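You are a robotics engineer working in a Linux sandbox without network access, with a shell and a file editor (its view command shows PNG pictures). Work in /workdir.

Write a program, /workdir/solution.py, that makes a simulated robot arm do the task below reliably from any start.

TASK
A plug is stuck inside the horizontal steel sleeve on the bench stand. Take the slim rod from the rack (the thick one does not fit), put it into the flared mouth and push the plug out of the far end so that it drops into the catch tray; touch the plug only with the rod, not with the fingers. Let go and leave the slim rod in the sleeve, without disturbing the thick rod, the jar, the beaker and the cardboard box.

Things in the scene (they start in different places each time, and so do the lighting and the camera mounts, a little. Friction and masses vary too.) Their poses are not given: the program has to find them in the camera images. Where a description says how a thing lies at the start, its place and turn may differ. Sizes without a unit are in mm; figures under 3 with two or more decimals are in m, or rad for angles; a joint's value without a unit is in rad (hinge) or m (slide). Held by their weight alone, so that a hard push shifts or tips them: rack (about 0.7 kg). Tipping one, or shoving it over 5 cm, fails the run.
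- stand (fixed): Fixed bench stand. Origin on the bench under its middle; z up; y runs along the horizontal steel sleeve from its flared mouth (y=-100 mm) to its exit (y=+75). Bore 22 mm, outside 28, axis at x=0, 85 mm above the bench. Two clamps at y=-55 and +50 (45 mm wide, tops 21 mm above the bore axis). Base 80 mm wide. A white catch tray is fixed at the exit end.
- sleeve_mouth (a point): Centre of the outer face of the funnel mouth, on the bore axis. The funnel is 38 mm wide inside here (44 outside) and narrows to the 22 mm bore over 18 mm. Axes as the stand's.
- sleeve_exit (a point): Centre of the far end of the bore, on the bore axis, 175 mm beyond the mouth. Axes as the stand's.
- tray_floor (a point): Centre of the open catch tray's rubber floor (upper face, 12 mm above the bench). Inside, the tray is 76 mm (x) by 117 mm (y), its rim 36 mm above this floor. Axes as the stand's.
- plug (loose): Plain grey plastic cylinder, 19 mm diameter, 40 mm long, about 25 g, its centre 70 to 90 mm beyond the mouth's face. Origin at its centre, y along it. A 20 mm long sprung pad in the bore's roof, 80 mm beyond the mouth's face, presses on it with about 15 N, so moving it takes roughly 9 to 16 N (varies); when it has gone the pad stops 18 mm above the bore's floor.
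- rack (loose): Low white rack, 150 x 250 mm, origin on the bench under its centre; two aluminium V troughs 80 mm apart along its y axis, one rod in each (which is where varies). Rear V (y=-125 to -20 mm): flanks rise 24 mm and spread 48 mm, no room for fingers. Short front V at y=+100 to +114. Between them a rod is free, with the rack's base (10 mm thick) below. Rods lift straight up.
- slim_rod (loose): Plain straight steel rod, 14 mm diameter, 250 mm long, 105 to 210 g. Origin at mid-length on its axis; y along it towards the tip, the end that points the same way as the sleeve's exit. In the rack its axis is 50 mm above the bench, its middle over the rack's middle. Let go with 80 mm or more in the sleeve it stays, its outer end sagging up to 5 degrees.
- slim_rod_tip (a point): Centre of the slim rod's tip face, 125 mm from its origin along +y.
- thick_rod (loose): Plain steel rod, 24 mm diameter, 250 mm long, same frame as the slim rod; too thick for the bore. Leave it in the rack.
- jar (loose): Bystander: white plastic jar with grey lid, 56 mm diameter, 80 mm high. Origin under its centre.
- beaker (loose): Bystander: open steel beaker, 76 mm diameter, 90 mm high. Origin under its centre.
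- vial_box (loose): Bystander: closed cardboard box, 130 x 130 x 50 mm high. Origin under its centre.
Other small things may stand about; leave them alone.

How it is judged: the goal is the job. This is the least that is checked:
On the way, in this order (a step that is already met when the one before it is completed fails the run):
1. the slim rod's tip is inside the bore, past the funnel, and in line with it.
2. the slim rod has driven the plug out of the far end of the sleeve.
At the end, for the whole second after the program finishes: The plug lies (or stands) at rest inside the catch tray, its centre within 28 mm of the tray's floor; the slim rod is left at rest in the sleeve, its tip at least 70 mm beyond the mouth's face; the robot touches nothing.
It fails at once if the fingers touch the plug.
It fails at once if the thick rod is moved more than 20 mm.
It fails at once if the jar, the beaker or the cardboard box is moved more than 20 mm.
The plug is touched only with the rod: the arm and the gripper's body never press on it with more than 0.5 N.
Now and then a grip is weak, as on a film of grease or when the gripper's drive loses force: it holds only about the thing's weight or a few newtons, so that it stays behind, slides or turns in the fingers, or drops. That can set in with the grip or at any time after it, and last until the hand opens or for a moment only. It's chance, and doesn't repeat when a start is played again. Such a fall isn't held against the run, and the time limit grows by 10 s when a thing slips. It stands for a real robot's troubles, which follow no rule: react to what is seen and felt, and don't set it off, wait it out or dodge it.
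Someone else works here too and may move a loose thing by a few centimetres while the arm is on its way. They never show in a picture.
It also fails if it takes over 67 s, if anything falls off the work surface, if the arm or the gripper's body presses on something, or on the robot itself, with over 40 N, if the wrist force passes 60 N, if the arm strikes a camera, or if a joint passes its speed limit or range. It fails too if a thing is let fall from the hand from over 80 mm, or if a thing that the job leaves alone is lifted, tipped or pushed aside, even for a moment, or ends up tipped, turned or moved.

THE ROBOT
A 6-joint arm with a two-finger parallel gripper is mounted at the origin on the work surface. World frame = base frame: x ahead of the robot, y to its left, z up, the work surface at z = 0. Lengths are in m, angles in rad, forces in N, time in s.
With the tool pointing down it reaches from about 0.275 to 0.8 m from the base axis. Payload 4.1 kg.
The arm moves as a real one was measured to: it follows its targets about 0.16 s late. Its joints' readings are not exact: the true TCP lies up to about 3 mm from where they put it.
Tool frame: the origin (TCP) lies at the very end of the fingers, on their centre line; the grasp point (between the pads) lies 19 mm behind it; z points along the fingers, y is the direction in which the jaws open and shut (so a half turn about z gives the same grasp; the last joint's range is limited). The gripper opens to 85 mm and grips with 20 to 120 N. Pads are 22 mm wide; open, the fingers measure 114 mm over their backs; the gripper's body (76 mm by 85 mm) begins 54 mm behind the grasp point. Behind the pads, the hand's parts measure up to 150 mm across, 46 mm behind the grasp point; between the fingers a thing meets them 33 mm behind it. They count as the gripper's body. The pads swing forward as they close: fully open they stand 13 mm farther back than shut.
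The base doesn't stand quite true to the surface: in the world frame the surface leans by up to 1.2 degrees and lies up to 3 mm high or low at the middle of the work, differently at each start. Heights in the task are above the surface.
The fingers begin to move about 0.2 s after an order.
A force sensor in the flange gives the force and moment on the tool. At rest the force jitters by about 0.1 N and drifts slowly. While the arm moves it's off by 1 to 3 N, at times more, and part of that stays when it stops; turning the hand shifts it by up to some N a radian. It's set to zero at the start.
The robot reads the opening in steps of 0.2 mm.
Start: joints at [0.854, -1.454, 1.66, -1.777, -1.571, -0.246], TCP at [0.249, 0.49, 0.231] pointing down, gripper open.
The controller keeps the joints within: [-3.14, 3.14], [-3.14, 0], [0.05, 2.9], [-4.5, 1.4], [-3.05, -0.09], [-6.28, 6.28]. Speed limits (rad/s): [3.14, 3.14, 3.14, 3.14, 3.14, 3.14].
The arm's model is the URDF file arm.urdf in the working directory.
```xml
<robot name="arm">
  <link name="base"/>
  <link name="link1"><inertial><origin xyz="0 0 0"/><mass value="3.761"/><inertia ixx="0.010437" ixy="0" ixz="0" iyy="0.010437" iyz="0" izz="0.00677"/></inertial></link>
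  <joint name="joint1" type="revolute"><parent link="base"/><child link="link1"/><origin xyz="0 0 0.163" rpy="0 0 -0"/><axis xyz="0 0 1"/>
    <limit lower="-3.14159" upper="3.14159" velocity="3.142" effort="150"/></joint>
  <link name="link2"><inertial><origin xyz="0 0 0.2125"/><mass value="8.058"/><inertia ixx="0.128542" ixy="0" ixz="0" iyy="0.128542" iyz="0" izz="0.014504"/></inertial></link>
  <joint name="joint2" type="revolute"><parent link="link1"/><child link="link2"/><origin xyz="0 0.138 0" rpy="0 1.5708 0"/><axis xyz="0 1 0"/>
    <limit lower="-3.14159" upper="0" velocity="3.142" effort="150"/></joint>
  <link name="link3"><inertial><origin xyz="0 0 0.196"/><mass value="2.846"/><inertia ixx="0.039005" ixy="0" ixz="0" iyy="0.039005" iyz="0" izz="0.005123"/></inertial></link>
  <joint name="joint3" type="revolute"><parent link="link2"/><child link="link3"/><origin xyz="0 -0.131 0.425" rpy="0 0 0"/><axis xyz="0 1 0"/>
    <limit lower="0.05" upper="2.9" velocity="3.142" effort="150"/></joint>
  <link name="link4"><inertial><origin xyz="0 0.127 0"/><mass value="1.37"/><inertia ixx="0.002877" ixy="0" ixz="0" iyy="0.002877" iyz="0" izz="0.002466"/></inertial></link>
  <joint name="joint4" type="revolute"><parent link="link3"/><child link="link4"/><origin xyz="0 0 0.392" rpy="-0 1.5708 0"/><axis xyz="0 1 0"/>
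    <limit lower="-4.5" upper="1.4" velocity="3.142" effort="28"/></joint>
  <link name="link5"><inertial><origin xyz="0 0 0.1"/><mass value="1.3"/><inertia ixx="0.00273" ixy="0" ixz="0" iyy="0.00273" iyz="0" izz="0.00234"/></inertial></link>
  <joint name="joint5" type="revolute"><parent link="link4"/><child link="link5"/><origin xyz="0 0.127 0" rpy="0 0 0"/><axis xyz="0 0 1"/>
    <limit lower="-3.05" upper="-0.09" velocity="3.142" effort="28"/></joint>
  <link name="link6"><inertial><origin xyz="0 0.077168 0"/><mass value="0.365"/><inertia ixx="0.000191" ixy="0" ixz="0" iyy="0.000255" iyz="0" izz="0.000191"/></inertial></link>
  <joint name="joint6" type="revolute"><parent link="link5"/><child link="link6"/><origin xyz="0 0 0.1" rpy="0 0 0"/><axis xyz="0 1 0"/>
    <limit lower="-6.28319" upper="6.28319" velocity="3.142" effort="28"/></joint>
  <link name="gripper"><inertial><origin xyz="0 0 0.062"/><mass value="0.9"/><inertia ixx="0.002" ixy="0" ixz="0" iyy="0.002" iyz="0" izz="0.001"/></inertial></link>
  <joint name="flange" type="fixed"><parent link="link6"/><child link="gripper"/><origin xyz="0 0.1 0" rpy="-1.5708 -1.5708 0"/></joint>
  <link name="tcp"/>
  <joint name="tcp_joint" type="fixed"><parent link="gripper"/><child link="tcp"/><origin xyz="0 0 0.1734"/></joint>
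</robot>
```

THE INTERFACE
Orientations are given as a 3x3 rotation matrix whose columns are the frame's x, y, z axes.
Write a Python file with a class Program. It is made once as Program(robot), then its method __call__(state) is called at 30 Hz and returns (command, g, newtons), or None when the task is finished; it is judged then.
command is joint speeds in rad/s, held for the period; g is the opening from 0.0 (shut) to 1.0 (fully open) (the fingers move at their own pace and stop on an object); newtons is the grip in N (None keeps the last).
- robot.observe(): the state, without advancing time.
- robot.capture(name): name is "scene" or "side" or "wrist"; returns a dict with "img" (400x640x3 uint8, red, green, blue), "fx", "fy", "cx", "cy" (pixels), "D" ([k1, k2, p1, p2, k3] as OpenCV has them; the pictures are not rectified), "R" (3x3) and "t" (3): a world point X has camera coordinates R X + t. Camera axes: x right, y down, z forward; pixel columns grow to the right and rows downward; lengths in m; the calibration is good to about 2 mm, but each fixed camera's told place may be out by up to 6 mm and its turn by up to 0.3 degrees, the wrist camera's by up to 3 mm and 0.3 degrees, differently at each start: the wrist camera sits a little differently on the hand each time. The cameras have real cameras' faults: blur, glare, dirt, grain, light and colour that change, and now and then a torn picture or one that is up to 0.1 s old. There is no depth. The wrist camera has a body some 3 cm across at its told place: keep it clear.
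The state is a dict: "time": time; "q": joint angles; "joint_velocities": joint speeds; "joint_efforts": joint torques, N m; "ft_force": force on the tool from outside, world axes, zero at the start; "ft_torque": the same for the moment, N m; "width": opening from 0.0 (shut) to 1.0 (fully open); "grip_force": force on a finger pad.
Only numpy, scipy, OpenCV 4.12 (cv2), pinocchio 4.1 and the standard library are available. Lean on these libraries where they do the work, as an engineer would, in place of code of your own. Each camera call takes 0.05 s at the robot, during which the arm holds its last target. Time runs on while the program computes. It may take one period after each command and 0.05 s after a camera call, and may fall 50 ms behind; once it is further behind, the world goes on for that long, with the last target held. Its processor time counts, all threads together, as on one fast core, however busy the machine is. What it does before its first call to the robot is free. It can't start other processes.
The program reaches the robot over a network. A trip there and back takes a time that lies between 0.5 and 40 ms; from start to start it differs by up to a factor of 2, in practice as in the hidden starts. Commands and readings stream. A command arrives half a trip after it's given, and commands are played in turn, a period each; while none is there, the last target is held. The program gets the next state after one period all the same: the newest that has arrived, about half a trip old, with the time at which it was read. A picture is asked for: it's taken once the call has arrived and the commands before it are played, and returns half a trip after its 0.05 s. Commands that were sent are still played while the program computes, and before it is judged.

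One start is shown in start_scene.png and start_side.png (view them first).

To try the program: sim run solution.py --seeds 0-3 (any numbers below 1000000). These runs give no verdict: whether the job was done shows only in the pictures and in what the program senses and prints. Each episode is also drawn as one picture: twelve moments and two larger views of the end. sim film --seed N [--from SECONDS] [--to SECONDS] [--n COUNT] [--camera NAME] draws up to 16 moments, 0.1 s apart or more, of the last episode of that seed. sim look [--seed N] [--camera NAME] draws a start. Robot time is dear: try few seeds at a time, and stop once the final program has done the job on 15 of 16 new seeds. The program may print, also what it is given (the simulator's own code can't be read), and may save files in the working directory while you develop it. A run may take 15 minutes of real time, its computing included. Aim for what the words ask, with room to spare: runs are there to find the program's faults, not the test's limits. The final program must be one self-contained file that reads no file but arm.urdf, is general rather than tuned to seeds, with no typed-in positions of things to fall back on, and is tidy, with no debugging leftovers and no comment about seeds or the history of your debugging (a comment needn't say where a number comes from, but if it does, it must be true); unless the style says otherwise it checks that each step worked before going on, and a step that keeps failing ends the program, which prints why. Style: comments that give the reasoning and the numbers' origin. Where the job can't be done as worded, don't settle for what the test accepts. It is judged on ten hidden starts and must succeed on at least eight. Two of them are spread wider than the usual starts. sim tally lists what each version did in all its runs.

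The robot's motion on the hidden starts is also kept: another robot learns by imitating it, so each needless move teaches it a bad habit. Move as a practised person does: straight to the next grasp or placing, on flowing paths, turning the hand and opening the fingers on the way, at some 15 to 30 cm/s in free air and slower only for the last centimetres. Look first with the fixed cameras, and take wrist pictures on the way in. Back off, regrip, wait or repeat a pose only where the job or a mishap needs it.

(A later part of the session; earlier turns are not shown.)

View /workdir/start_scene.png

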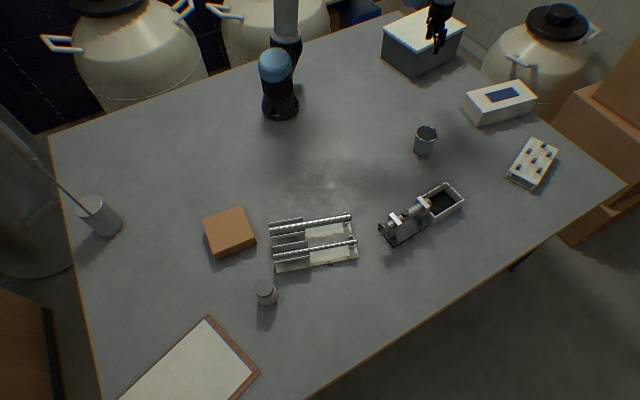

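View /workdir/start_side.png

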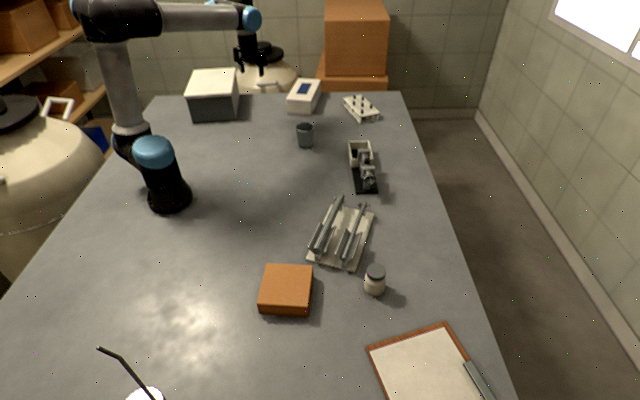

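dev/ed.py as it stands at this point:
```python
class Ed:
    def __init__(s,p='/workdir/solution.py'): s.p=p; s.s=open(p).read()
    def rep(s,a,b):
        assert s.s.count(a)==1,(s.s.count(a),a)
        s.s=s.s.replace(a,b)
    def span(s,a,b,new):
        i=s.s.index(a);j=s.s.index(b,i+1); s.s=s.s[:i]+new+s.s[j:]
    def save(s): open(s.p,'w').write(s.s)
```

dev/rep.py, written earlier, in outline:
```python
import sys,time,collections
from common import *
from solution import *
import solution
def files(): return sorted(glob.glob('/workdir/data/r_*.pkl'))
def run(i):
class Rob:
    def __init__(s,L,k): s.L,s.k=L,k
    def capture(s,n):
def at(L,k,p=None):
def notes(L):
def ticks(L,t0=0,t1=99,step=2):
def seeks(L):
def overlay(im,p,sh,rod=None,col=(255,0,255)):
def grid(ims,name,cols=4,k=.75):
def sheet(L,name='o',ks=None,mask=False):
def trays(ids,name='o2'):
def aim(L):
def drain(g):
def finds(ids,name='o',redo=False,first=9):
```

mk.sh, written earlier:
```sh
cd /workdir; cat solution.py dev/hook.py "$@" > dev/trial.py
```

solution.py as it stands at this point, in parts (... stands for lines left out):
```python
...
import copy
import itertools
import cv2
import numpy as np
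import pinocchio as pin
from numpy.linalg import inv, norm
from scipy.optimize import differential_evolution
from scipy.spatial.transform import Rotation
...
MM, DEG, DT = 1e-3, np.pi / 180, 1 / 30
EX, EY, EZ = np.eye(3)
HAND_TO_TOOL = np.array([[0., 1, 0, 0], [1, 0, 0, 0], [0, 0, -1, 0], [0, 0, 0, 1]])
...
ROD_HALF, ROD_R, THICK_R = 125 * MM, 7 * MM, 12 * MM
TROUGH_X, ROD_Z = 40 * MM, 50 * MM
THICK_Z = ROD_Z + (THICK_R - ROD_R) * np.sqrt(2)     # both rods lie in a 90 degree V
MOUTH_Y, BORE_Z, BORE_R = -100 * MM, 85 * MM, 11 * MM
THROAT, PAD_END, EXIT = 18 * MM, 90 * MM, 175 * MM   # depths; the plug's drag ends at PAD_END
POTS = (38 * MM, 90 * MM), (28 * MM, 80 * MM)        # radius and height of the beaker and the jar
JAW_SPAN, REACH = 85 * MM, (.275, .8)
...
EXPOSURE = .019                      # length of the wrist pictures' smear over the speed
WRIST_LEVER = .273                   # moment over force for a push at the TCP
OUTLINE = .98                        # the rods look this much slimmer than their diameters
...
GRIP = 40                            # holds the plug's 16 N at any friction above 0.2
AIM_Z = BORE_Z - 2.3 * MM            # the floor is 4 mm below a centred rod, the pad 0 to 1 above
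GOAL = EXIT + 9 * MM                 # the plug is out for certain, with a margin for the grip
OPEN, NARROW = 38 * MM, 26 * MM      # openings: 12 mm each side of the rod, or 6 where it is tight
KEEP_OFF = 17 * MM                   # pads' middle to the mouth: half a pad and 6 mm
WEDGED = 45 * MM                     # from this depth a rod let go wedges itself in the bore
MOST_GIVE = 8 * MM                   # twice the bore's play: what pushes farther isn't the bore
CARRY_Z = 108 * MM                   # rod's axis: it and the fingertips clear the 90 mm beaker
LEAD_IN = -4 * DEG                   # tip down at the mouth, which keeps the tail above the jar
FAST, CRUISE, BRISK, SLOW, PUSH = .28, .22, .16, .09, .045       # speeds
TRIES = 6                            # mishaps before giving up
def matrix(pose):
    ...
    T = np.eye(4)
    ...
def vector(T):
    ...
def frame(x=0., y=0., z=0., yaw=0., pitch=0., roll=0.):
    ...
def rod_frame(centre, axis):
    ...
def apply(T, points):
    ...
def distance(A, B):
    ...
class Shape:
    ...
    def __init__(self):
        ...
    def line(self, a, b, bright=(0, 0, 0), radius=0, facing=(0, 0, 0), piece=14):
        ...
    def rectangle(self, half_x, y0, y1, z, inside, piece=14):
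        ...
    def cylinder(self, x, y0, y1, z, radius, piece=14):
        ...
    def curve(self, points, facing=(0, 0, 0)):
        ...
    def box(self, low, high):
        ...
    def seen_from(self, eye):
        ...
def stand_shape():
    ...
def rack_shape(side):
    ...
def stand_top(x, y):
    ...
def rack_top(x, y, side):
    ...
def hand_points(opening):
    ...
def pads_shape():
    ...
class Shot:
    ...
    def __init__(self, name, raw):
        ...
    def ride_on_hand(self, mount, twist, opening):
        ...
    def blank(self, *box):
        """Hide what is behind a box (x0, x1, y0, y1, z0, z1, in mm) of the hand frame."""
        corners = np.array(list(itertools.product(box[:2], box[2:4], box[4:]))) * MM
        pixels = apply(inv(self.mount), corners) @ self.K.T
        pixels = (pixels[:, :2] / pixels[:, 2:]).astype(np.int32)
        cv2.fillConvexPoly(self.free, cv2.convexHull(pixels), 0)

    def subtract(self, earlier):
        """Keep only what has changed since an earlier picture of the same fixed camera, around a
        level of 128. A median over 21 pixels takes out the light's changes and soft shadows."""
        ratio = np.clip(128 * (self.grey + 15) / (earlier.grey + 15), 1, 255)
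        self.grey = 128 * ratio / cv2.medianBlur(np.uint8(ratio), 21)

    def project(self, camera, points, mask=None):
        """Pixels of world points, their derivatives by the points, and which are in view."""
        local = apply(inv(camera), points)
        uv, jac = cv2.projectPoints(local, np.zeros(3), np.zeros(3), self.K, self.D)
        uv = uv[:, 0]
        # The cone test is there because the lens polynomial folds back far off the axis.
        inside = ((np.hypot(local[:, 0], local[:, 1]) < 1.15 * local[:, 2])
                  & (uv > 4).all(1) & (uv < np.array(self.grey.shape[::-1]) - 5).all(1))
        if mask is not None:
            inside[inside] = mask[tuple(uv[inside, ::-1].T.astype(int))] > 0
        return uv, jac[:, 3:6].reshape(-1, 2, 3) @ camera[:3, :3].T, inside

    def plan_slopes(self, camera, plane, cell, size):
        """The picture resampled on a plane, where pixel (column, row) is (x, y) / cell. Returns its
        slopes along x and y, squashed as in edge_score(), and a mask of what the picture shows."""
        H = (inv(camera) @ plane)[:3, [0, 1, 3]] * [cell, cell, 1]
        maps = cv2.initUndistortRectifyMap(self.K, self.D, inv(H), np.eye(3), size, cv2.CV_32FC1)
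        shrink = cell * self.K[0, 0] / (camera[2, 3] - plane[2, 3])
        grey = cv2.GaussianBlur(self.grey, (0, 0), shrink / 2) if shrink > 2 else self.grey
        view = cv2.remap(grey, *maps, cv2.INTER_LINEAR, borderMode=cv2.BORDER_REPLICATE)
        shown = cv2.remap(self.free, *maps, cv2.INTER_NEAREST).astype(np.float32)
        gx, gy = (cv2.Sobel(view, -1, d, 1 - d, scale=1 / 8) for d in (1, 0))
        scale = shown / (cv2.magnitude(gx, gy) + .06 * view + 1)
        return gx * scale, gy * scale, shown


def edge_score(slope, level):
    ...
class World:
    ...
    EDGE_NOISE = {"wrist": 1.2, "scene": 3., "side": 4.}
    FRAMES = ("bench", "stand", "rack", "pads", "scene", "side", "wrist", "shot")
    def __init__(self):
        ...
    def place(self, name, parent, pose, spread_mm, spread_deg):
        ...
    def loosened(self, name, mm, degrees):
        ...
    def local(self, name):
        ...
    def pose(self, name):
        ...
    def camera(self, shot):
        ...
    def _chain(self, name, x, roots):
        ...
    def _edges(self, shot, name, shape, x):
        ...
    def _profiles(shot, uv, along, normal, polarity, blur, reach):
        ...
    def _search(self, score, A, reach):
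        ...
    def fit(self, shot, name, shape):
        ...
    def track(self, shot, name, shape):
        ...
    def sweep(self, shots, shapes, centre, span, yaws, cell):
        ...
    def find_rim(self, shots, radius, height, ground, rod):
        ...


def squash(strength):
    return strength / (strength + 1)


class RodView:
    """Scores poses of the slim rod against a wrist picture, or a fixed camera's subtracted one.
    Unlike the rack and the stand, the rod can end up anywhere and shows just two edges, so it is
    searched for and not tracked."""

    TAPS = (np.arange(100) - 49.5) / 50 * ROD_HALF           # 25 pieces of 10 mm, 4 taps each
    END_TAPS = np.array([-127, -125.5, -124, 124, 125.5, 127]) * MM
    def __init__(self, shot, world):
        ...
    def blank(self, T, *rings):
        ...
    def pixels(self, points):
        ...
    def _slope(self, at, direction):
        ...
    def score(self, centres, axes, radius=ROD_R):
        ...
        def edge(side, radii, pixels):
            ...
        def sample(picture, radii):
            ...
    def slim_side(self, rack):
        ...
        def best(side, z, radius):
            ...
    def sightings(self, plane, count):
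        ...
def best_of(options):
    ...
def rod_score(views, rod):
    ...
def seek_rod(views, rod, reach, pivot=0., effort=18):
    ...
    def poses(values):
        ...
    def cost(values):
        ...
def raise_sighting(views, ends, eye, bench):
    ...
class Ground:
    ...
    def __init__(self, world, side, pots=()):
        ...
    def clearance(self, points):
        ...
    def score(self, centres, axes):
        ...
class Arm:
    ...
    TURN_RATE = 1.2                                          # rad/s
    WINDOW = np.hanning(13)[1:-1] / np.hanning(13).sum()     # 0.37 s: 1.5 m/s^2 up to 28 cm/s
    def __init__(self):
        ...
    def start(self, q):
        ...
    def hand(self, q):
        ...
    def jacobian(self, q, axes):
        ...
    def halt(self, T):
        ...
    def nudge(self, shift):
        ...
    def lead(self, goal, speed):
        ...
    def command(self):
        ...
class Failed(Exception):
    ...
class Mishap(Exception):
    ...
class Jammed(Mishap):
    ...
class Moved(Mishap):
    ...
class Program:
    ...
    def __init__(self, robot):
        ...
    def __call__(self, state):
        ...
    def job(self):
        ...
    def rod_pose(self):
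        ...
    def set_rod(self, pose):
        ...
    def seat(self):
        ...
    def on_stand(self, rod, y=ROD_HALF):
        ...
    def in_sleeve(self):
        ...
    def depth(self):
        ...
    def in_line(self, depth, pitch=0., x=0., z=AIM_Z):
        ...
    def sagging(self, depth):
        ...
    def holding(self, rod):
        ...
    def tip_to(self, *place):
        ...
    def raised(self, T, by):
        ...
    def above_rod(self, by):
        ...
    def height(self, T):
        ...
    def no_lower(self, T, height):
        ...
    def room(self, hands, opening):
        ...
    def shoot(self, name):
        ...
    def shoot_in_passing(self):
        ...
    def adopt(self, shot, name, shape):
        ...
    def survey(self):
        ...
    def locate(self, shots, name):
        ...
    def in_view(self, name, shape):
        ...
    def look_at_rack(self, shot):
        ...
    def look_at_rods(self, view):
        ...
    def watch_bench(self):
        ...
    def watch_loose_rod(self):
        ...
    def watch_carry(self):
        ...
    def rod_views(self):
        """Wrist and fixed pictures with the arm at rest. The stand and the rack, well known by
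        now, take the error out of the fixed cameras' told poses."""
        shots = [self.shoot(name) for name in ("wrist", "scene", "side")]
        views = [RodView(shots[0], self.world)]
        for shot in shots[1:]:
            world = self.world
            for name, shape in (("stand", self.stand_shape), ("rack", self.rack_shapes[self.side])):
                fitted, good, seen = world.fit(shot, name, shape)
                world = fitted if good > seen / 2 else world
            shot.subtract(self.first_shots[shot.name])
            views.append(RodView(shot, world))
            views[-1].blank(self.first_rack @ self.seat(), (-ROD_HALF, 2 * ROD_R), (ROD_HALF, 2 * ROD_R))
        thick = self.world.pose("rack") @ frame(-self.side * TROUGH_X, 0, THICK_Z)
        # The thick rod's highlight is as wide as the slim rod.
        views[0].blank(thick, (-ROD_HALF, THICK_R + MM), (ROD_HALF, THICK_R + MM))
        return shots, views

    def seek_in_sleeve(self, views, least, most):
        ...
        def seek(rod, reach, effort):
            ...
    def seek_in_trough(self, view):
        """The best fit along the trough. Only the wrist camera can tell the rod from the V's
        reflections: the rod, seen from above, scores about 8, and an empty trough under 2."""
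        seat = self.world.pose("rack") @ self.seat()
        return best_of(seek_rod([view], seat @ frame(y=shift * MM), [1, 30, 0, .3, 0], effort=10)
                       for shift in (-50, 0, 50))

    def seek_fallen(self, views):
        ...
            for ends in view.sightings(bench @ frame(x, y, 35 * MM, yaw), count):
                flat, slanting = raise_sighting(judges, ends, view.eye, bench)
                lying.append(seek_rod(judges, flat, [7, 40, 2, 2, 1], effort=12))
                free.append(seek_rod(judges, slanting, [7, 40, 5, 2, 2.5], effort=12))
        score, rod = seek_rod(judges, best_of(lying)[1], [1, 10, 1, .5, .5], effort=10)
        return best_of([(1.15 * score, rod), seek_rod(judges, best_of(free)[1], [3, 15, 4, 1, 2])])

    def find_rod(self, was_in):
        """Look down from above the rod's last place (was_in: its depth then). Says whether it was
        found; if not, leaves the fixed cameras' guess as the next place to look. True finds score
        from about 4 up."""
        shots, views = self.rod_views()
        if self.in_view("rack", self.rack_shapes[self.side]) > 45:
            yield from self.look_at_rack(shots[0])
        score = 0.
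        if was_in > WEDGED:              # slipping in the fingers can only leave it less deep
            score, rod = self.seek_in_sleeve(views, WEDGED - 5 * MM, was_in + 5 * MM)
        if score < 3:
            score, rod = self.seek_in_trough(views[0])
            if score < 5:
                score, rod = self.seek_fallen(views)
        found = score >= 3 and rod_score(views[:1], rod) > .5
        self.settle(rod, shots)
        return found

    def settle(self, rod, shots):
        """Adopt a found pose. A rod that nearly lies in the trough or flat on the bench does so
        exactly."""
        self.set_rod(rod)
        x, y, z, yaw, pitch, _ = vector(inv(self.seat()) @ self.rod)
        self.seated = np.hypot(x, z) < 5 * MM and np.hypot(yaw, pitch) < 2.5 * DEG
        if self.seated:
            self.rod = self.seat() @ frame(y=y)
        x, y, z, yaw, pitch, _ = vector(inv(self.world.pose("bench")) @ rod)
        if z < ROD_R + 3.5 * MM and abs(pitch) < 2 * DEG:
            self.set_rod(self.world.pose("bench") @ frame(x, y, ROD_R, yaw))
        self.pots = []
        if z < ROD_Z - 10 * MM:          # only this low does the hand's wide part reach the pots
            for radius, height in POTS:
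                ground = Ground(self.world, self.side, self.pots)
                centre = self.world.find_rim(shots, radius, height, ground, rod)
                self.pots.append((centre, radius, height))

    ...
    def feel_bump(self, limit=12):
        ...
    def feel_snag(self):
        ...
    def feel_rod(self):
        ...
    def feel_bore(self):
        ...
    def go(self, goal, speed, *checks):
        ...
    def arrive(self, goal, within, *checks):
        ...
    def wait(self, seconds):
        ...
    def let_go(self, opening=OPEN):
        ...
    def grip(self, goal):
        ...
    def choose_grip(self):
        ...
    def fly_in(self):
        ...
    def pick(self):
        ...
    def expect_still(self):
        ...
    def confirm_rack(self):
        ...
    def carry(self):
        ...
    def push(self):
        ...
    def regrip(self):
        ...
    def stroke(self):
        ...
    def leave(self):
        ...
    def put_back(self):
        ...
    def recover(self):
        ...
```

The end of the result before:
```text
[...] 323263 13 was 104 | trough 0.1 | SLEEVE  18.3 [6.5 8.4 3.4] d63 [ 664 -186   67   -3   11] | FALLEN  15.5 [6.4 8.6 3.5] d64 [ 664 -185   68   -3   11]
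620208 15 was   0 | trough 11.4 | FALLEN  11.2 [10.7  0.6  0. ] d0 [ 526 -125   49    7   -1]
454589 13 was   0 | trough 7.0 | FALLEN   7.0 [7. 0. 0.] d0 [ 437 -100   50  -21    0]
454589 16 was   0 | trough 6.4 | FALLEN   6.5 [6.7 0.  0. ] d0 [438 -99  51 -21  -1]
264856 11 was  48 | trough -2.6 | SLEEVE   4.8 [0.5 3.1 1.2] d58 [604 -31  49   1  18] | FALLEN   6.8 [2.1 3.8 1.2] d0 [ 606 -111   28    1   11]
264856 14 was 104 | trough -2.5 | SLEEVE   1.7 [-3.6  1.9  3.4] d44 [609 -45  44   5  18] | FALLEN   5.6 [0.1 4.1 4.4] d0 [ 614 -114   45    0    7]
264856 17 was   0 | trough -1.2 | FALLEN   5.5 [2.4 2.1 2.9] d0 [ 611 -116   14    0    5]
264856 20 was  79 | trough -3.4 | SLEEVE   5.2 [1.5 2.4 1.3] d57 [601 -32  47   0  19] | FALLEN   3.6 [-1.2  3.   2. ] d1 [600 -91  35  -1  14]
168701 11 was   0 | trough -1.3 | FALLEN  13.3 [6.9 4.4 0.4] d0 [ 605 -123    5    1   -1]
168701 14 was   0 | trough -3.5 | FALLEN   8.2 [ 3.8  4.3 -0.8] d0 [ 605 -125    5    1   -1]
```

```bash
cd /workdir/dev; export OMP_NUM_THREADS=1 OPENBLAS_NUM_THREADS=1; cat > e.py <<'E'
from ed import *
e=Ed()
e.span('''    def find_rod(self, was_in):''','''    def settle(self''','''    def find_rod(self, was_in):
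        """Look down from above the rod's last place (was_in: its depth then). Says whether it was
        found; if not, leaves the best guess as the next place to look. The quick searches come
        first. A rod in plain view scores about 20, a dull one lying across the rack about 5."""
        shots, views = self.rod_views()
        if self.in_view("rack", self.rack_shapes[self.side]) > 45:
            yield from self.look_at_rack(shots[0])
        score, rod = self.seek_in_trough(views[0])
        if score < 5:
            if was_in > WEDGED:          # slipping in the fingers can only leave it less deep
                score, rod = self.seek_in_sleeve(views, WEDGED - 5 * MM, was_in + 5 * MM)
            if score < 15:
                score, rod = best_of([(score, rod), self.seek_fallen(views)])
        self.settle(rod, shots)
        return score > 4 and rod_score(views[:1], rod) > .5

''')
e.rep("scores about 8, and an empty trough under 2","scores 6 and more, and an empty trough under 2")
e.rep('''        shots = [self.shoot(name) for name in ("wrist", "scene", "side")]
        views = [RodView(shots[0], self.world)]
''','''        shots = [self.shoot(name) for name in ("wrist", "scene", "side")]
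        views = [RodView(shots[0], self.world)]
        # The thick rod's highlight is as wide as the slim rod.
        thick = self.world.pose("rack") @ frame(-self.side * TROUGH_X, 0, THICK_Z)
        views[0].blank(thick, (-ROD_HALF, THICK_R + MM), (ROD_HALF, THICK_R + MM))
''')
e.span('''            shot.subtract(self.first_shots''','''        return shots, views''','''            # What hasn't changed since the start isn't the rod; nor is the gap it has left.
            views.append(RodView(shot.minus(self.first_shots[shot.name]), world))
            gap = self.first_rack @ self.seat()
            views[-1].blank(gap, (-ROD_HALF, 2 * ROD_R), (ROD_HALF, 2 * ROD_R))
''')
e.span("    def subtract(self, earlier):","    def project(self",'''    def minus(self, earlier):
        """A copy that shows what has changed since an earlier picture of the same fixed camera,
        about a level of 128. A median over 21 pixels takes out changes of light and soft shadows."""
        ratio, new = np.clip(128 * (self.grey + 15) / (earlier.grey + 15), 1, 255), copy.copy(self)
        new.grey = 128 * ratio / cv2.medianBlur(np.uint8(ratio), 21)
        return new

''')
e.rep("takes out changes of light and soft shadows.","takes out drifting light and soft shadows.")
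e.rep("or a fixed camera's subtracted one.","or the changes in a fixed one.")
e.save()
E
python3 e.py; awk 'length>100{print FNR": "$0}' ../solution.py; cat > t28.py <<'E'
from rep import *
for i in range(len(files())):
    L=run(i)
    for k in [s['n'] for n,s in L['marks'] if n=='leave']:
        if [c[0] for c in L['caps'][k:k+3]]!=['wrist','scene','side']: continue
        p=at(L,k);_,views=p.rod_views();d=p.depth()
        a,r=p.seek_in_sleeve(views,d-10*MM,d);b,r2=p.seek_in_sleeve(views,PAD_END,EXIT-25*MM)
        print(L['name'],'%.0f expected %.1f @%.0f short %.1f @%.0f'%(d*1e3,a,p.on_stand(r)[1]*1e3+100,b,p.on_stand(r2)[1]*1e3+100),np.array([rod_score([v],r) for v in views]))
for i,k in(('319839',20),('323263',13)):
    p=at(run(i),k);_,views=p.rod_views();print('really short',p.seek_in_sleeve(views,.171,.181)[0],p.seek_in_sleeve(views,PAD_END,EXIT-25*MM)[0])
E
python3 t28.py
```

```text
782423 182 expected 10.5 @183 short 5.4 @151 [6.  2.9 1.6]
474853 182 expected 7.6 @186 short 4.8 @156 [2.9 2.  2.7]
312733 182 expected 11.7 @181 short 7.3 @153 [5.6 3.3 2.9]
856160 182 expected 6.1 @184 short 2.9 @146 [5.9 0.1 0.1]
098629 182 expected 10.0 @185 short 6.9 @156 [4.5 2.8 2.7]
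237144 182 expected 8.0 @183 short 1.9 @148 [5.  1.8 1.3]
981419 182 expected 9.9 @183 short 4.6 @153 [4.7 2.3 2.9]
949686 182 expected 12.6 @181 short 8.2 @133 [5.5 4.2 2.9]
645565 182 expected 10.8 @177 short 6.9 @152 [5.7 2.6 2.5]
670739 181 expected 11.4 @182 short 7.5 @156 [6.2 3.4 1.8]
279274 182 expected 8.9 @181 short 5.9 @155 [3.3 2.4 3.1]
622805 182 expected 8.8 @181 short 5.5 @150 [4.4 2.3 2.2]
184391 182 expected 8.4 @184 short 6.1 @147 [3.2 3.2 1.9]
603865 182 expected 10.3 @185 short 5.0 @150 [4.9 2.7 2.8]
286651 182 expected 10.4 @181 short 6.3 @157 [4.2 2.7 3.6]
656608 182 expected 11.9 @181 short 8.9 @150 [5.1 4.1 2.7]
673952 182 expected 5.2 @187 short 2.2 @151 [4.9 0.1 0.1]
978805 182 expected 10.0 @184 short 5.1 @153 [5.8 1.7 2.5]
984398 182 expected 9.7 @186 short 5.6 @156 [4.9 2.  2.8]
770368 182 expected 8.7 @180 short 6.5 @137 [2.5 3.  3.2]
726359 182 expected 9.9 @182 short 7.3 @152 [5.4 2.1 2.4]
752594 182 expected 12.1 @183 short 8.8 @151 [5.4 4.  2.7]
019088 182 expected 9.5 @182 short 5.6 @151 [4.4 2.5 2.5]
239957 182 expected 9.6 @183 short 6.7 @157 [4.5 2.6 2.5]
836846 182 expected 11.1 @182 short 7.8 @157 [4.5 3.  3.5]
319839 182 expected 11.0 @186 short 5.0 @155 [5.3 3.4 2.3]
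323263 182 expected 7.8 @178 short 4.3 @154 [ 6.1 -0.3  2.1]
620208 182 expected 11.5 @183 short 7.9 @151 [4.3 4.  3.3]
454589 182 expected 7.5 @184 short 3.6 @150 [3.2 2.5 1.8]
really short 11.621283531188965 22.814043045043945
really short 7.735503673553467 12.384109497070312
```

```bash
cd /workdir/dev; cat > e.py <<'E'
from ed import *
e=Ed()
e.span('''        score, rod = self.seek_in_trough(views[0])
        if score < 5:''','''        self.settle(rod, shots)''','''        if was_in > WEDGED:              # slipping in the fingers can only leave it less deep
            likely, enough = self.seek_in_sleeve(views, WEDGED - 5 * MM, was_in + 5 * MM), 15
        else:
            likely, enough = self.seek_in_trough(views[0]), 5
        score, rod = likely if likely[0] > enough else best_of([likely, self.seek_fallen(views)])
''')
e.rep('''The quick searches come
        first. A rod in plain view scores about 20, a dull one lying across the rack about 5."""''','''Over all three views a
        rod in the open scores about 20, and a dull one lying across the rack about 5."""''')
e.save()
E
python3 e.py; cd ..; awk 'length>100{print FNR": "$0}' solution.py; sh dev/mk.sh dev/drop.py; sim run dev/trial.py --seeds 37,46,47,48 | grep -v drawn; sim tally | tail -2
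```

```text
seed 37: ran (24.14 s, 2.57 s of it while the program computed)
  peaks (forces smoothed over 0.04 s; joint_speed as a share of its limit): {'wrist_N': 6.14, 'joint_speed': 0.28}
  printed:
    drop at +0.81
    At 6.4 s: the rod has slipped out of the fingers.
    Done at 21.1 s: the rod's tip is past the sleeve's exit.
    702785 pick@3.4 carry@5.0 stroke@6.0 recover@6.4 find_rod@7.9 [True seated=False depth=0 [ 607. -124.   27.    1.   10.]] pick@10.7 carry@12.8 stroke@14.4 stroke@18.6 leave@20.1
seed 46: ran (29.52 s, 5.53 s of it while the program computed)
  peaks (forces smoothed over 0.04 s; joint_speed as a share of its limit): {'wrist_N': 7.1, 'joint_speed': 0.25}
  printed:
    drop at +0.94
    At 6.4 s: the rod has slipped out of the fingers.
    Done at 26.5 s: the rod's tip is past the sleeve's exit.
    694023 pick@3.1 carry@4.9 recover@6.4 find_rod@7.8 [True seated=False depth=0 [ 607. -121.    5.    3.   -0.]] find_rod@10.6 [True seated=False depth=0 [ 607. -120.    5.    3.   -0.]] pick@14.0 carry@16.8 stroke@19.7 stroke@25.0 leave@25.5
seed 47: ran (19.61 s, 0.53 s of it while the program computed)
  peaks (forces smoothed over 0.04 s; joint_speed as a share of its limit): {'wrist_N': 17.72, 'joint_speed': 0.4}
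  printed:
    drop at +1.92
    At 8.7 s: the plug didn't come free: the rod slides in the fingers.
    Done at 16.6 s: the rod's tip is past the sleeve's exit.
    635827 pick@3.1 carry@5.0 stroke@6.1 recover@8.7 find_rod@10.3 [True seated=False depth=90 [541.  50.  72.  -5.   4.]] pick@11.2 stroke@12.9 leave@15.6
seed 48: ran (18.38 s, 6.87 s of it while the program computed)
  peaks (forces smoothed over 0.04 s; joint_speed as a share of its limit): {'wrist_N': 3.69, 'joint_speed': 0.24}
  printed:
    drop at +0.47
    At 6.5 s: the rod has slipped out of the fingers.
    Stopped at 14.9 s: the rod is nowhere to be seen.
    942409 pick@3.8 carry@5.5 recover@6.5 find_rod@7.9 [False seated=False depth=0 [ 405. -106.    3.  -13.   -1.]] find_rod@11.4 [False seated=False depth=0 [ 388. -180.    4.  -13.   -1.]] find_rod@14.7 [False seated=False depth=0 [ 388. -183.    4.  -13.   -1.]]
4 run
version 20, dev/trial.py: 4 runs, on seeds 37,46-48; peak wrist force 18 N, highest fall 82 mm, largest shift of a thing to be left alone 0 mm
The program as it stands hasn't run.
```

```bash
cd /workdir/dev; python3 -c "
from rep import *
finds(['942409']);trays(['702785','694023','635827'])
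L=run('942409')
for t,n,reach,s,s0,d,r in L['extra']:
  if n==4 and s>2: print('%.2f'%t,n,reach,'%.1f'%s,(vector(r)*U)[:5])
"; ls -t ../pics/film_*_48.png | head -1
```

View /workdir/pics/o.png

View /workdir/pics/o2.png

```text
14.88 4 (7, 40, 2, 2, 1) 2.4 [ 388.3 -181.6    4.1  -12.9   -0.6]
14.88 4 (7, 40, 5, 2, 2.5) 2.5 [ 390.5 -172.9    4.3  -13.1   -0.5]
14.88 4 (1, 10, 1, 0.5, 0.5) 2.8 [ 388.2 -182.6    4.2  -13.2   -0.6]
14.88 4 (3, 15, 4, 1, 2) 2.8 [ 388.4 -182.1    4.1  -13.2   -0.6]
../pics/film_74_48.png
```

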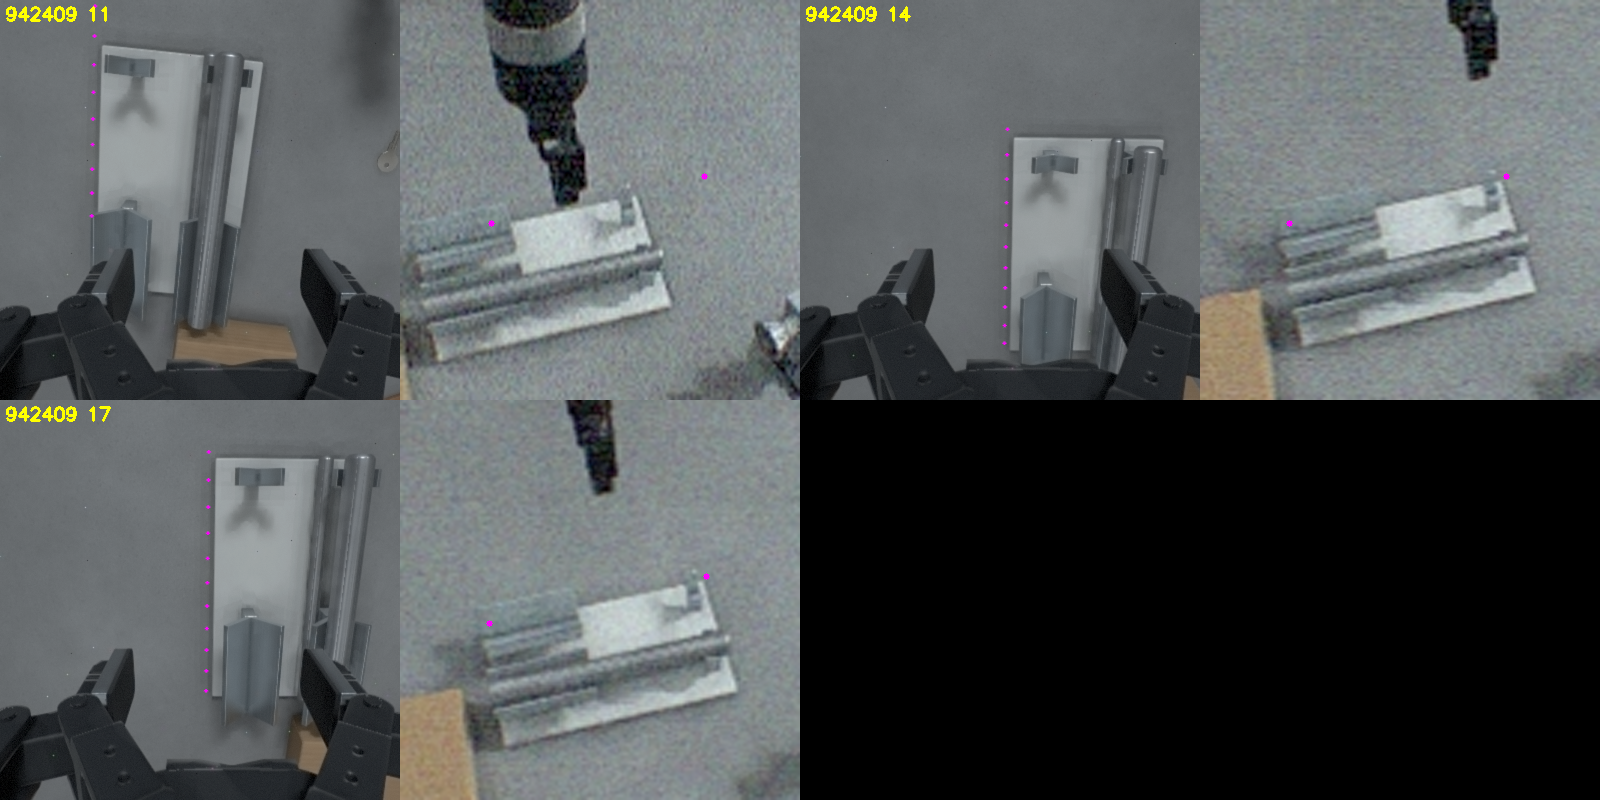

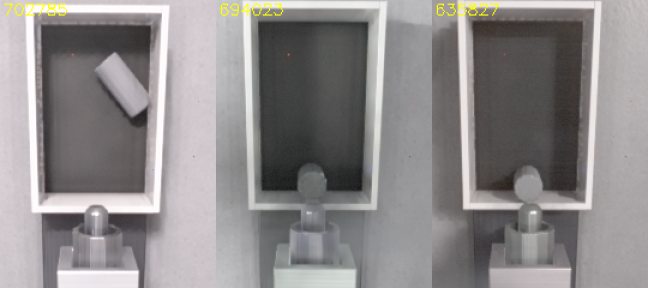

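```bash
cd /workdir; sed -i 's/slopes along x and y, squashed as in edge_score(), and/slopes along x and y, squashed like edge_score(), and/' solution.py; python3 - <<'E'
import ast,re
s=open('solution.py').read();t=ast.parse(s)
names=set()
for n in ast.walk(t):
    if isinstance(n,(ast.FunctionDef,ast.ClassDef)):names.add(n.name)
    if isinstance(n,ast.Name) and isinstance(n.ctx,ast.Store):names.add(n.id)
    if isinstance(n,ast.Attribute) and isinstance(n.ctx,ast.Store):names.add(n.attr)
print([n for n in names if len(re.findall(r'\b%s\b'%n,s))<2]); print(re.findall(r'.*(?:seed|debug|open\().*',s))
E
sed -n 1,58p solution.py; sed -n '/^class RodView/,/^def best_of/p' solution.py | head -60; sed -n '/def rod_views/,/---- feeling/p' solution.py
```

```text
['Program', '__call__']
[]
"""Push the plug out of the sleeve with the slim rod.

The fixed cameras find the stand and the rack; wrist pictures on the way in refine both and tell
the slim rod from the thick one. The rack leaves room for fingers only near the rod's middle, and
a grip there gets the tip about 110 mm into the 175 mm sleeve. So the push takes two strokes with
a regrip between them, made when the rod is deep enough to stay by itself.

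Each step is checked by the jaws' opening, the wrist force or a picture. After any mishap the hand
lets go where that is safe, looks where the rod really is, and carries on from there.

Every frame has y along the rods or the sleeve, z up and x to the right. That includes the "hand"
frame: origin at the TCP, y towards the wrist camera, jaws along x. Units are m, rad, N and s,
except where mm or degrees are named.
"""
import copy
import itertools

import cv2
import numpy as np
import pinocchio as pin
from numpy.linalg import inv, norm
from scipy.optimize import differential_evolution
from scipy.spatial.transform import Rotation

cv2.setNumThreads(1)                 # all threads' time counts, so more of them gain nothing

MM, DEG, DT = 1e-3, np.pi / 180, 1 / 30
EX, EY, EZ = np.eye(3)
HAND_TO_TOOL = np.array([[0., 1, 0, 0], [1, 0, 0, 0], [0, 0, -1, 0], [0, 0, 0, 1]])

# From the task sheet. Depths are those of the rod's tip beyond the mouth's face.
ROD_HALF, ROD_R, THICK_R = 125 * MM, 7 * MM, 12 * MM
TROUGH_X, ROD_Z = 40 * MM, 50 * MM
THICK_Z = ROD_Z + (THICK_R - ROD_R) * np.sqrt(2)     # both rods lie in a 90 degree V
MOUTH_Y, BORE_Z, BORE_R = -100 * MM, 85 * MM, 11 * MM
THROAT, PAD_END, EXIT = 18 * MM, 90 * MM, 175 * MM   # depths; the plug's drag ends at PAD_END
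POTS = (38 * MM, 90 * MM), (28 * MM, 80 * MM)        # radius and height of the beaker and the jar
JAW_SPAN, REACH = 85 * MM, (.275, .8)

# Measured.
EXPOSURE = .019                      # length of the wrist pictures' smear over the speed
WRIST_LEVER = .273                   # moment over force for a push at the TCP
OUTLINE = .98                        # the rods look this much slimmer than their diameters

# Chosen.
GRIP = 40                            # holds the plug's 16 N at any friction above 0.2
AIM_Z = BORE_Z - 2.3 * MM            # the floor is 4 mm below a centred rod, the pad 0 to 1 above
GOAL = EXIT + 9 * MM                 # the plug is out for certain, with a margin for the grip
OPEN, NARROW = 38 * MM, 26 * MM      # openings: 12 mm each side of the rod, or 6 where it is tight
KEEP_OFF = 17 * MM                   # pads' middle to the mouth: half a pad and 6 mm
WEDGED = 45 * MM                     # from this depth a rod let go wedges itself in the bore
MOST_GIVE = 8 * MM                   # twice the bore's play: what pushes farther isn't the bore
CARRY_Z = 108 * MM                   # rod's axis: it and the fingertips clear the 90 mm beaker
LEAD_IN = -4 * DEG                   # tip down at the mouth, which keeps the tail above the jar
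FAST, CRUISE, BRISK, SLOW, PUSH = .28, .22, .16, .09, .045       # speeds
TRIES = 6                            # mishaps before giving up


class RodView:
    """Scores poses of the slim rod against a wrist picture, or the changes in a fixed one.
    Unlike the rack and the stand, the rod can end up anywhere and shows just two edges, so it is
    searched for and not tracked."""

    TAPS = (np.arange(100) - 49.5) / 50 * ROD_HALF           # 25 pieces of 10 mm, 4 taps each
    END_TAPS = np.array([-127, -125.5, -124, 124, 125.5, 127]) * MM

    def __init__(self, shot, world):
        camera = world.camera(shot)
        self.eye, self.close = camera[:3, 3], shot.name == "wrist"
        self.projection = (shot.K @ inv(camera)[:3]).astype(np.float32)
        maps = cv2.initUndistortRectifyMap(shot.K, shot.D, None, shot.K, shot.grey.shape[::-1],
                                           cv2.CV_32FC1)
        grey = cv2.remap(shot.grey, *maps, cv2.INTER_LINEAR, borderMode=cv2.BORDER_REPLICATE)
        scale = 1 / (8 * (.03 * cv2.blur(grey, (25, 25)) + 1.5))     # 1: a slope of 3 % a pixel
        self.slopes = cv2.merge([cv2.Sobel(grey, -1, d, 1 - d) * scale for d in (1, 0)])
        self.shade = np.log(cv2.GaussianBlur(grey, (0, 0), 1) + 15)
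        self.free = cv2.remap(shot.free, *maps, cv2.INTER_NEAREST)
        # The sleeve's facets look like a rod, and it hides one that is inside.
        self.blank(world.pose("stand") @ frame(0, MOUTH_Y, BORE_Z), (0, 23 * MM), (EXIT, 16 * MM))

    def blank(self, T, *rings):
        """Ignore a round thing along the y axis of T, given by its ends' (y, radius)."""
        turn = np.linspace(0, 2 * np.pi, 16)
        points = np.array([(r * np.cos(a), y, r * np.sin(a)) for y, r in rings for a in turn])
        outline = self.pixels(apply(T, points)).clip(-5e3, 5e3).astype(np.int32)
        cv2.fillConvexPoly(self.free, cv2.convexHull(outline), 0)

    def pixels(self, points):
        p = points.astype(np.float32) @ self.projection[:, :3].T + self.projection[:, 3]
        return p[..., :2] / np.maximum(p[..., 2:], .01)

    def _slope(self, at, direction):
        g = cv2.remap(self.slopes, at, None, cv2.INTER_LINEAR)
        return g[..., 0] * direction[:, :1] + g[..., 1] * direction[:, 1:]

    def score(self, centres, axes, radius=ROD_R):
        """For each pose, the sum over its pieces: positive where they look like the rod, negative
        where they don't, and zero where they are out of view."""
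        across = np.cross(axes, self.eye - centres)
        across *= OUTLINE * radius / norm(across, axis=1, keepdims=True)
        spine = centres[:, None] + self.TAPS[:, None] * axes[:, None]
        middle = self.pixels(spine)
        out = self.pixels(spine + across[:, None]) - middle
        along = middle[:, 52] - middle[:, 47]
        along /= norm(along, axis=1, keepdims=True) + 1e-6
        normal = along[:, ::-1] * np.float32([1, -1])
        normal *= np.sign((normal * out[:, 50]).sum(1, keepdims=True))

        def edge(side, radii, pixels):
            g = self._slope(middle + side * (radii * out + pixels * normal[:, None]), normal)
            return squash(abs(g.reshape(len(g), -1, 4).mean(2)))

        def sample(picture, radii):
            at = (middle + radii * out)[:, 2::4].copy()
            return cv2.remap(picture, at, None, cv2.INTER_NEAREST)

        # Both sides must be sharp and have calm beyond them, unlike a shadow's or a highlight's.
        a, b = (edge(side, 1, 0) - .9 * np.maximum(edge(side, 1, 2.5), edge(side, 1.3, 2.5))
    def rod_views(self):
        """Wrist and fixed pictures with the arm at rest. The stand and the rack, well known by
        now, take the error out of the fixed cameras' told poses."""
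        shots = [self.shoot(name) for name in ("wrist", "scene", "side")]
        views = [RodView(shots[0], self.world)]
        # The thick rod's highlight is as wide as the slim rod.
        thick = self.world.pose("rack") @ frame(-self.side * TROUGH_X, 0, THICK_Z)
        views[0].blank(thick, (-ROD_HALF, THICK_R + MM), (ROD_HALF, THICK_R + MM))
        for shot in shots[1:]:
            world = self.world
            for name, shape in (("stand", self.stand_shape), ("rack", self.rack_shapes[self.side])):
                fitted, good, seen = world.fit(shot, name, shape)
                world = fitted if good > seen / 2 else world
            # What hasn't changed since the start isn't the rod; nor is the gap it has left.
            views.append(RodView(shot.minus(self.first_shots[shot.name]), world))
            gap = self.first_rack @ self.seat()
            views[-1].blank(gap, (-ROD_HALF, 2 * ROD_R), (ROD_HALF, 2 * ROD_R))
        return shots, views

    def seek_in_sleeve(self, views, least, most):
        """The best fit among rods let go between two depths. A sagging rod also slews, as the
        pad's flat face turns it aside, and may come to rest on the rack before it wedges."""
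        def seek(rod, reach, effort):
            throat = ROD_HALF + THROAT - (self.on_stand(rod)[1] - MOUTH_Y)
            return seek_rod(views, rod, reach, throat, effort)

        fits = [seek(self.sagging(depth), [3, 12, 0, 5, 1.5 if depth > PAD_END else 6], 8)
                for depth in np.arange(least + 10 * MM, most + 5 * MM, 20 * MM)]
        return seek(best_of(fits)[1], [1, 6, 1, 1, 1], 12)

    def seek_in_trough(self, view):
        """The best fit along the trough. Only the wrist camera can tell the rod from the V's
        reflections: the rod, seen from above, scores 6 and more, and an empty trough under 2."""
        seat = self.world.pose("rack") @ self.seat()
        return best_of(seek_rod([view], seat @ frame(y=shift * MM), [1, 30, 0, .3, 0], effort=10)
                       for shift in (-50, 0, 50))

    def seek_fallen(self, views):
        """The best fit with the tip in the funnel, or wherever a stripe shows. Fits flat on the
        bench have less freedom to match by chance, so get a bonus; their 2 mm and 1 degree of
        slack are for the fixed cameras' errors."""
        bench, judges = self.world.pose("bench"), views + [Ground(self.world, self.side)]
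        x, y, _, yaw, _, _ = vector(inv(bench) @ self.hand)
        lying = []
        free = [seek_rod(judges, self.in_line(15 * MM, 10 * DEG), [6, 25, 6, 12, 9], ROD_HALF, 30)]
        for view, count in zip(views, (4, 3)):
            for ends in view.sightings(bench @ frame(x, y, 35 * MM, yaw), count):
                flat, slanting = raise_sighting(judges, ends, view.eye, bench)
                lying.append(seek_rod(judges, flat, [7, 40, 2, 2, 1], effort=12))
                free.append(seek_rod(judges, slanting, [7, 40, 5, 2, 2.5], effort=12))
        score, rod = seek_rod(judges, best_of(lying)[1], [1, 10, 1, .5, .5], effort=10)
        return best_of([(1.15 * score, rod), seek_rod(judges, best_of(free)[1], [3, 15, 4, 1, 2])])

    def find_rod(self, was_in):
        """Look down from above the rod's last place (was_in: its depth then). Says whether it was
        found; if not, leaves the best guess as the next place to look. Over all three views a
        rod in the open scores about 20, and a dull one lying across the rack about 5."""
        shots, views = self.rod_views()
        if self.in_view("rack", self.rack_shapes[self.side]) > 45:
            yield from self.look_at_rack(shots[0])
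        if was_in > WEDGED:              # slipping in the fingers can only leave it less deep
            likely, enough = self.seek_in_sleeve(views, WEDGED - 5 * MM, was_in + 5 * MM), 15
        else:
            likely, enough = self.seek_in_trough(views[0]), 5
        score, rod = likely if likely[0] > enough else best_of([likely, self.seek_fallen(views)])
        self.settle(rod, shots)
        return score > 4 and rod_score(views[:1], rod) > .5

    def settle(self, rod, shots):
        """Adopt a found pose. A rod that nearly lies in the trough or flat on the bench does so
        exactly."""
        self.set_rod(rod)
        x, y, z, yaw, pitch, _ = vector(inv(self.seat()) @ self.rod)
        self.seated = np.hypot(x, z) < 5 * MM and np.hypot(yaw, pitch) < 2.5 * DEG
        if self.seated:
            self.rod = self.seat() @ frame(y=y)
        x, y, z, yaw, pitch, _ = vector(inv(self.world.pose("bench")) @ rod)
        if z < ROD_R + 3.5 * MM and abs(pitch) < 2 * DEG:
            self.set_rod(self.world.pose("bench") @ frame(x, y, ROD_R, yaw))
        self.pots = []
        if z < ROD_Z - 10 * MM:          # only this low does the hand's wide part reach the pots
            for radius, height in POTS:
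                ground = Ground(self.world, self.side, self.pots)
                centre = self.world.find_rim(shots, radius, height, ground, rod)
                self.pots.append((centre, radius, height))

    # ---- feeling
```

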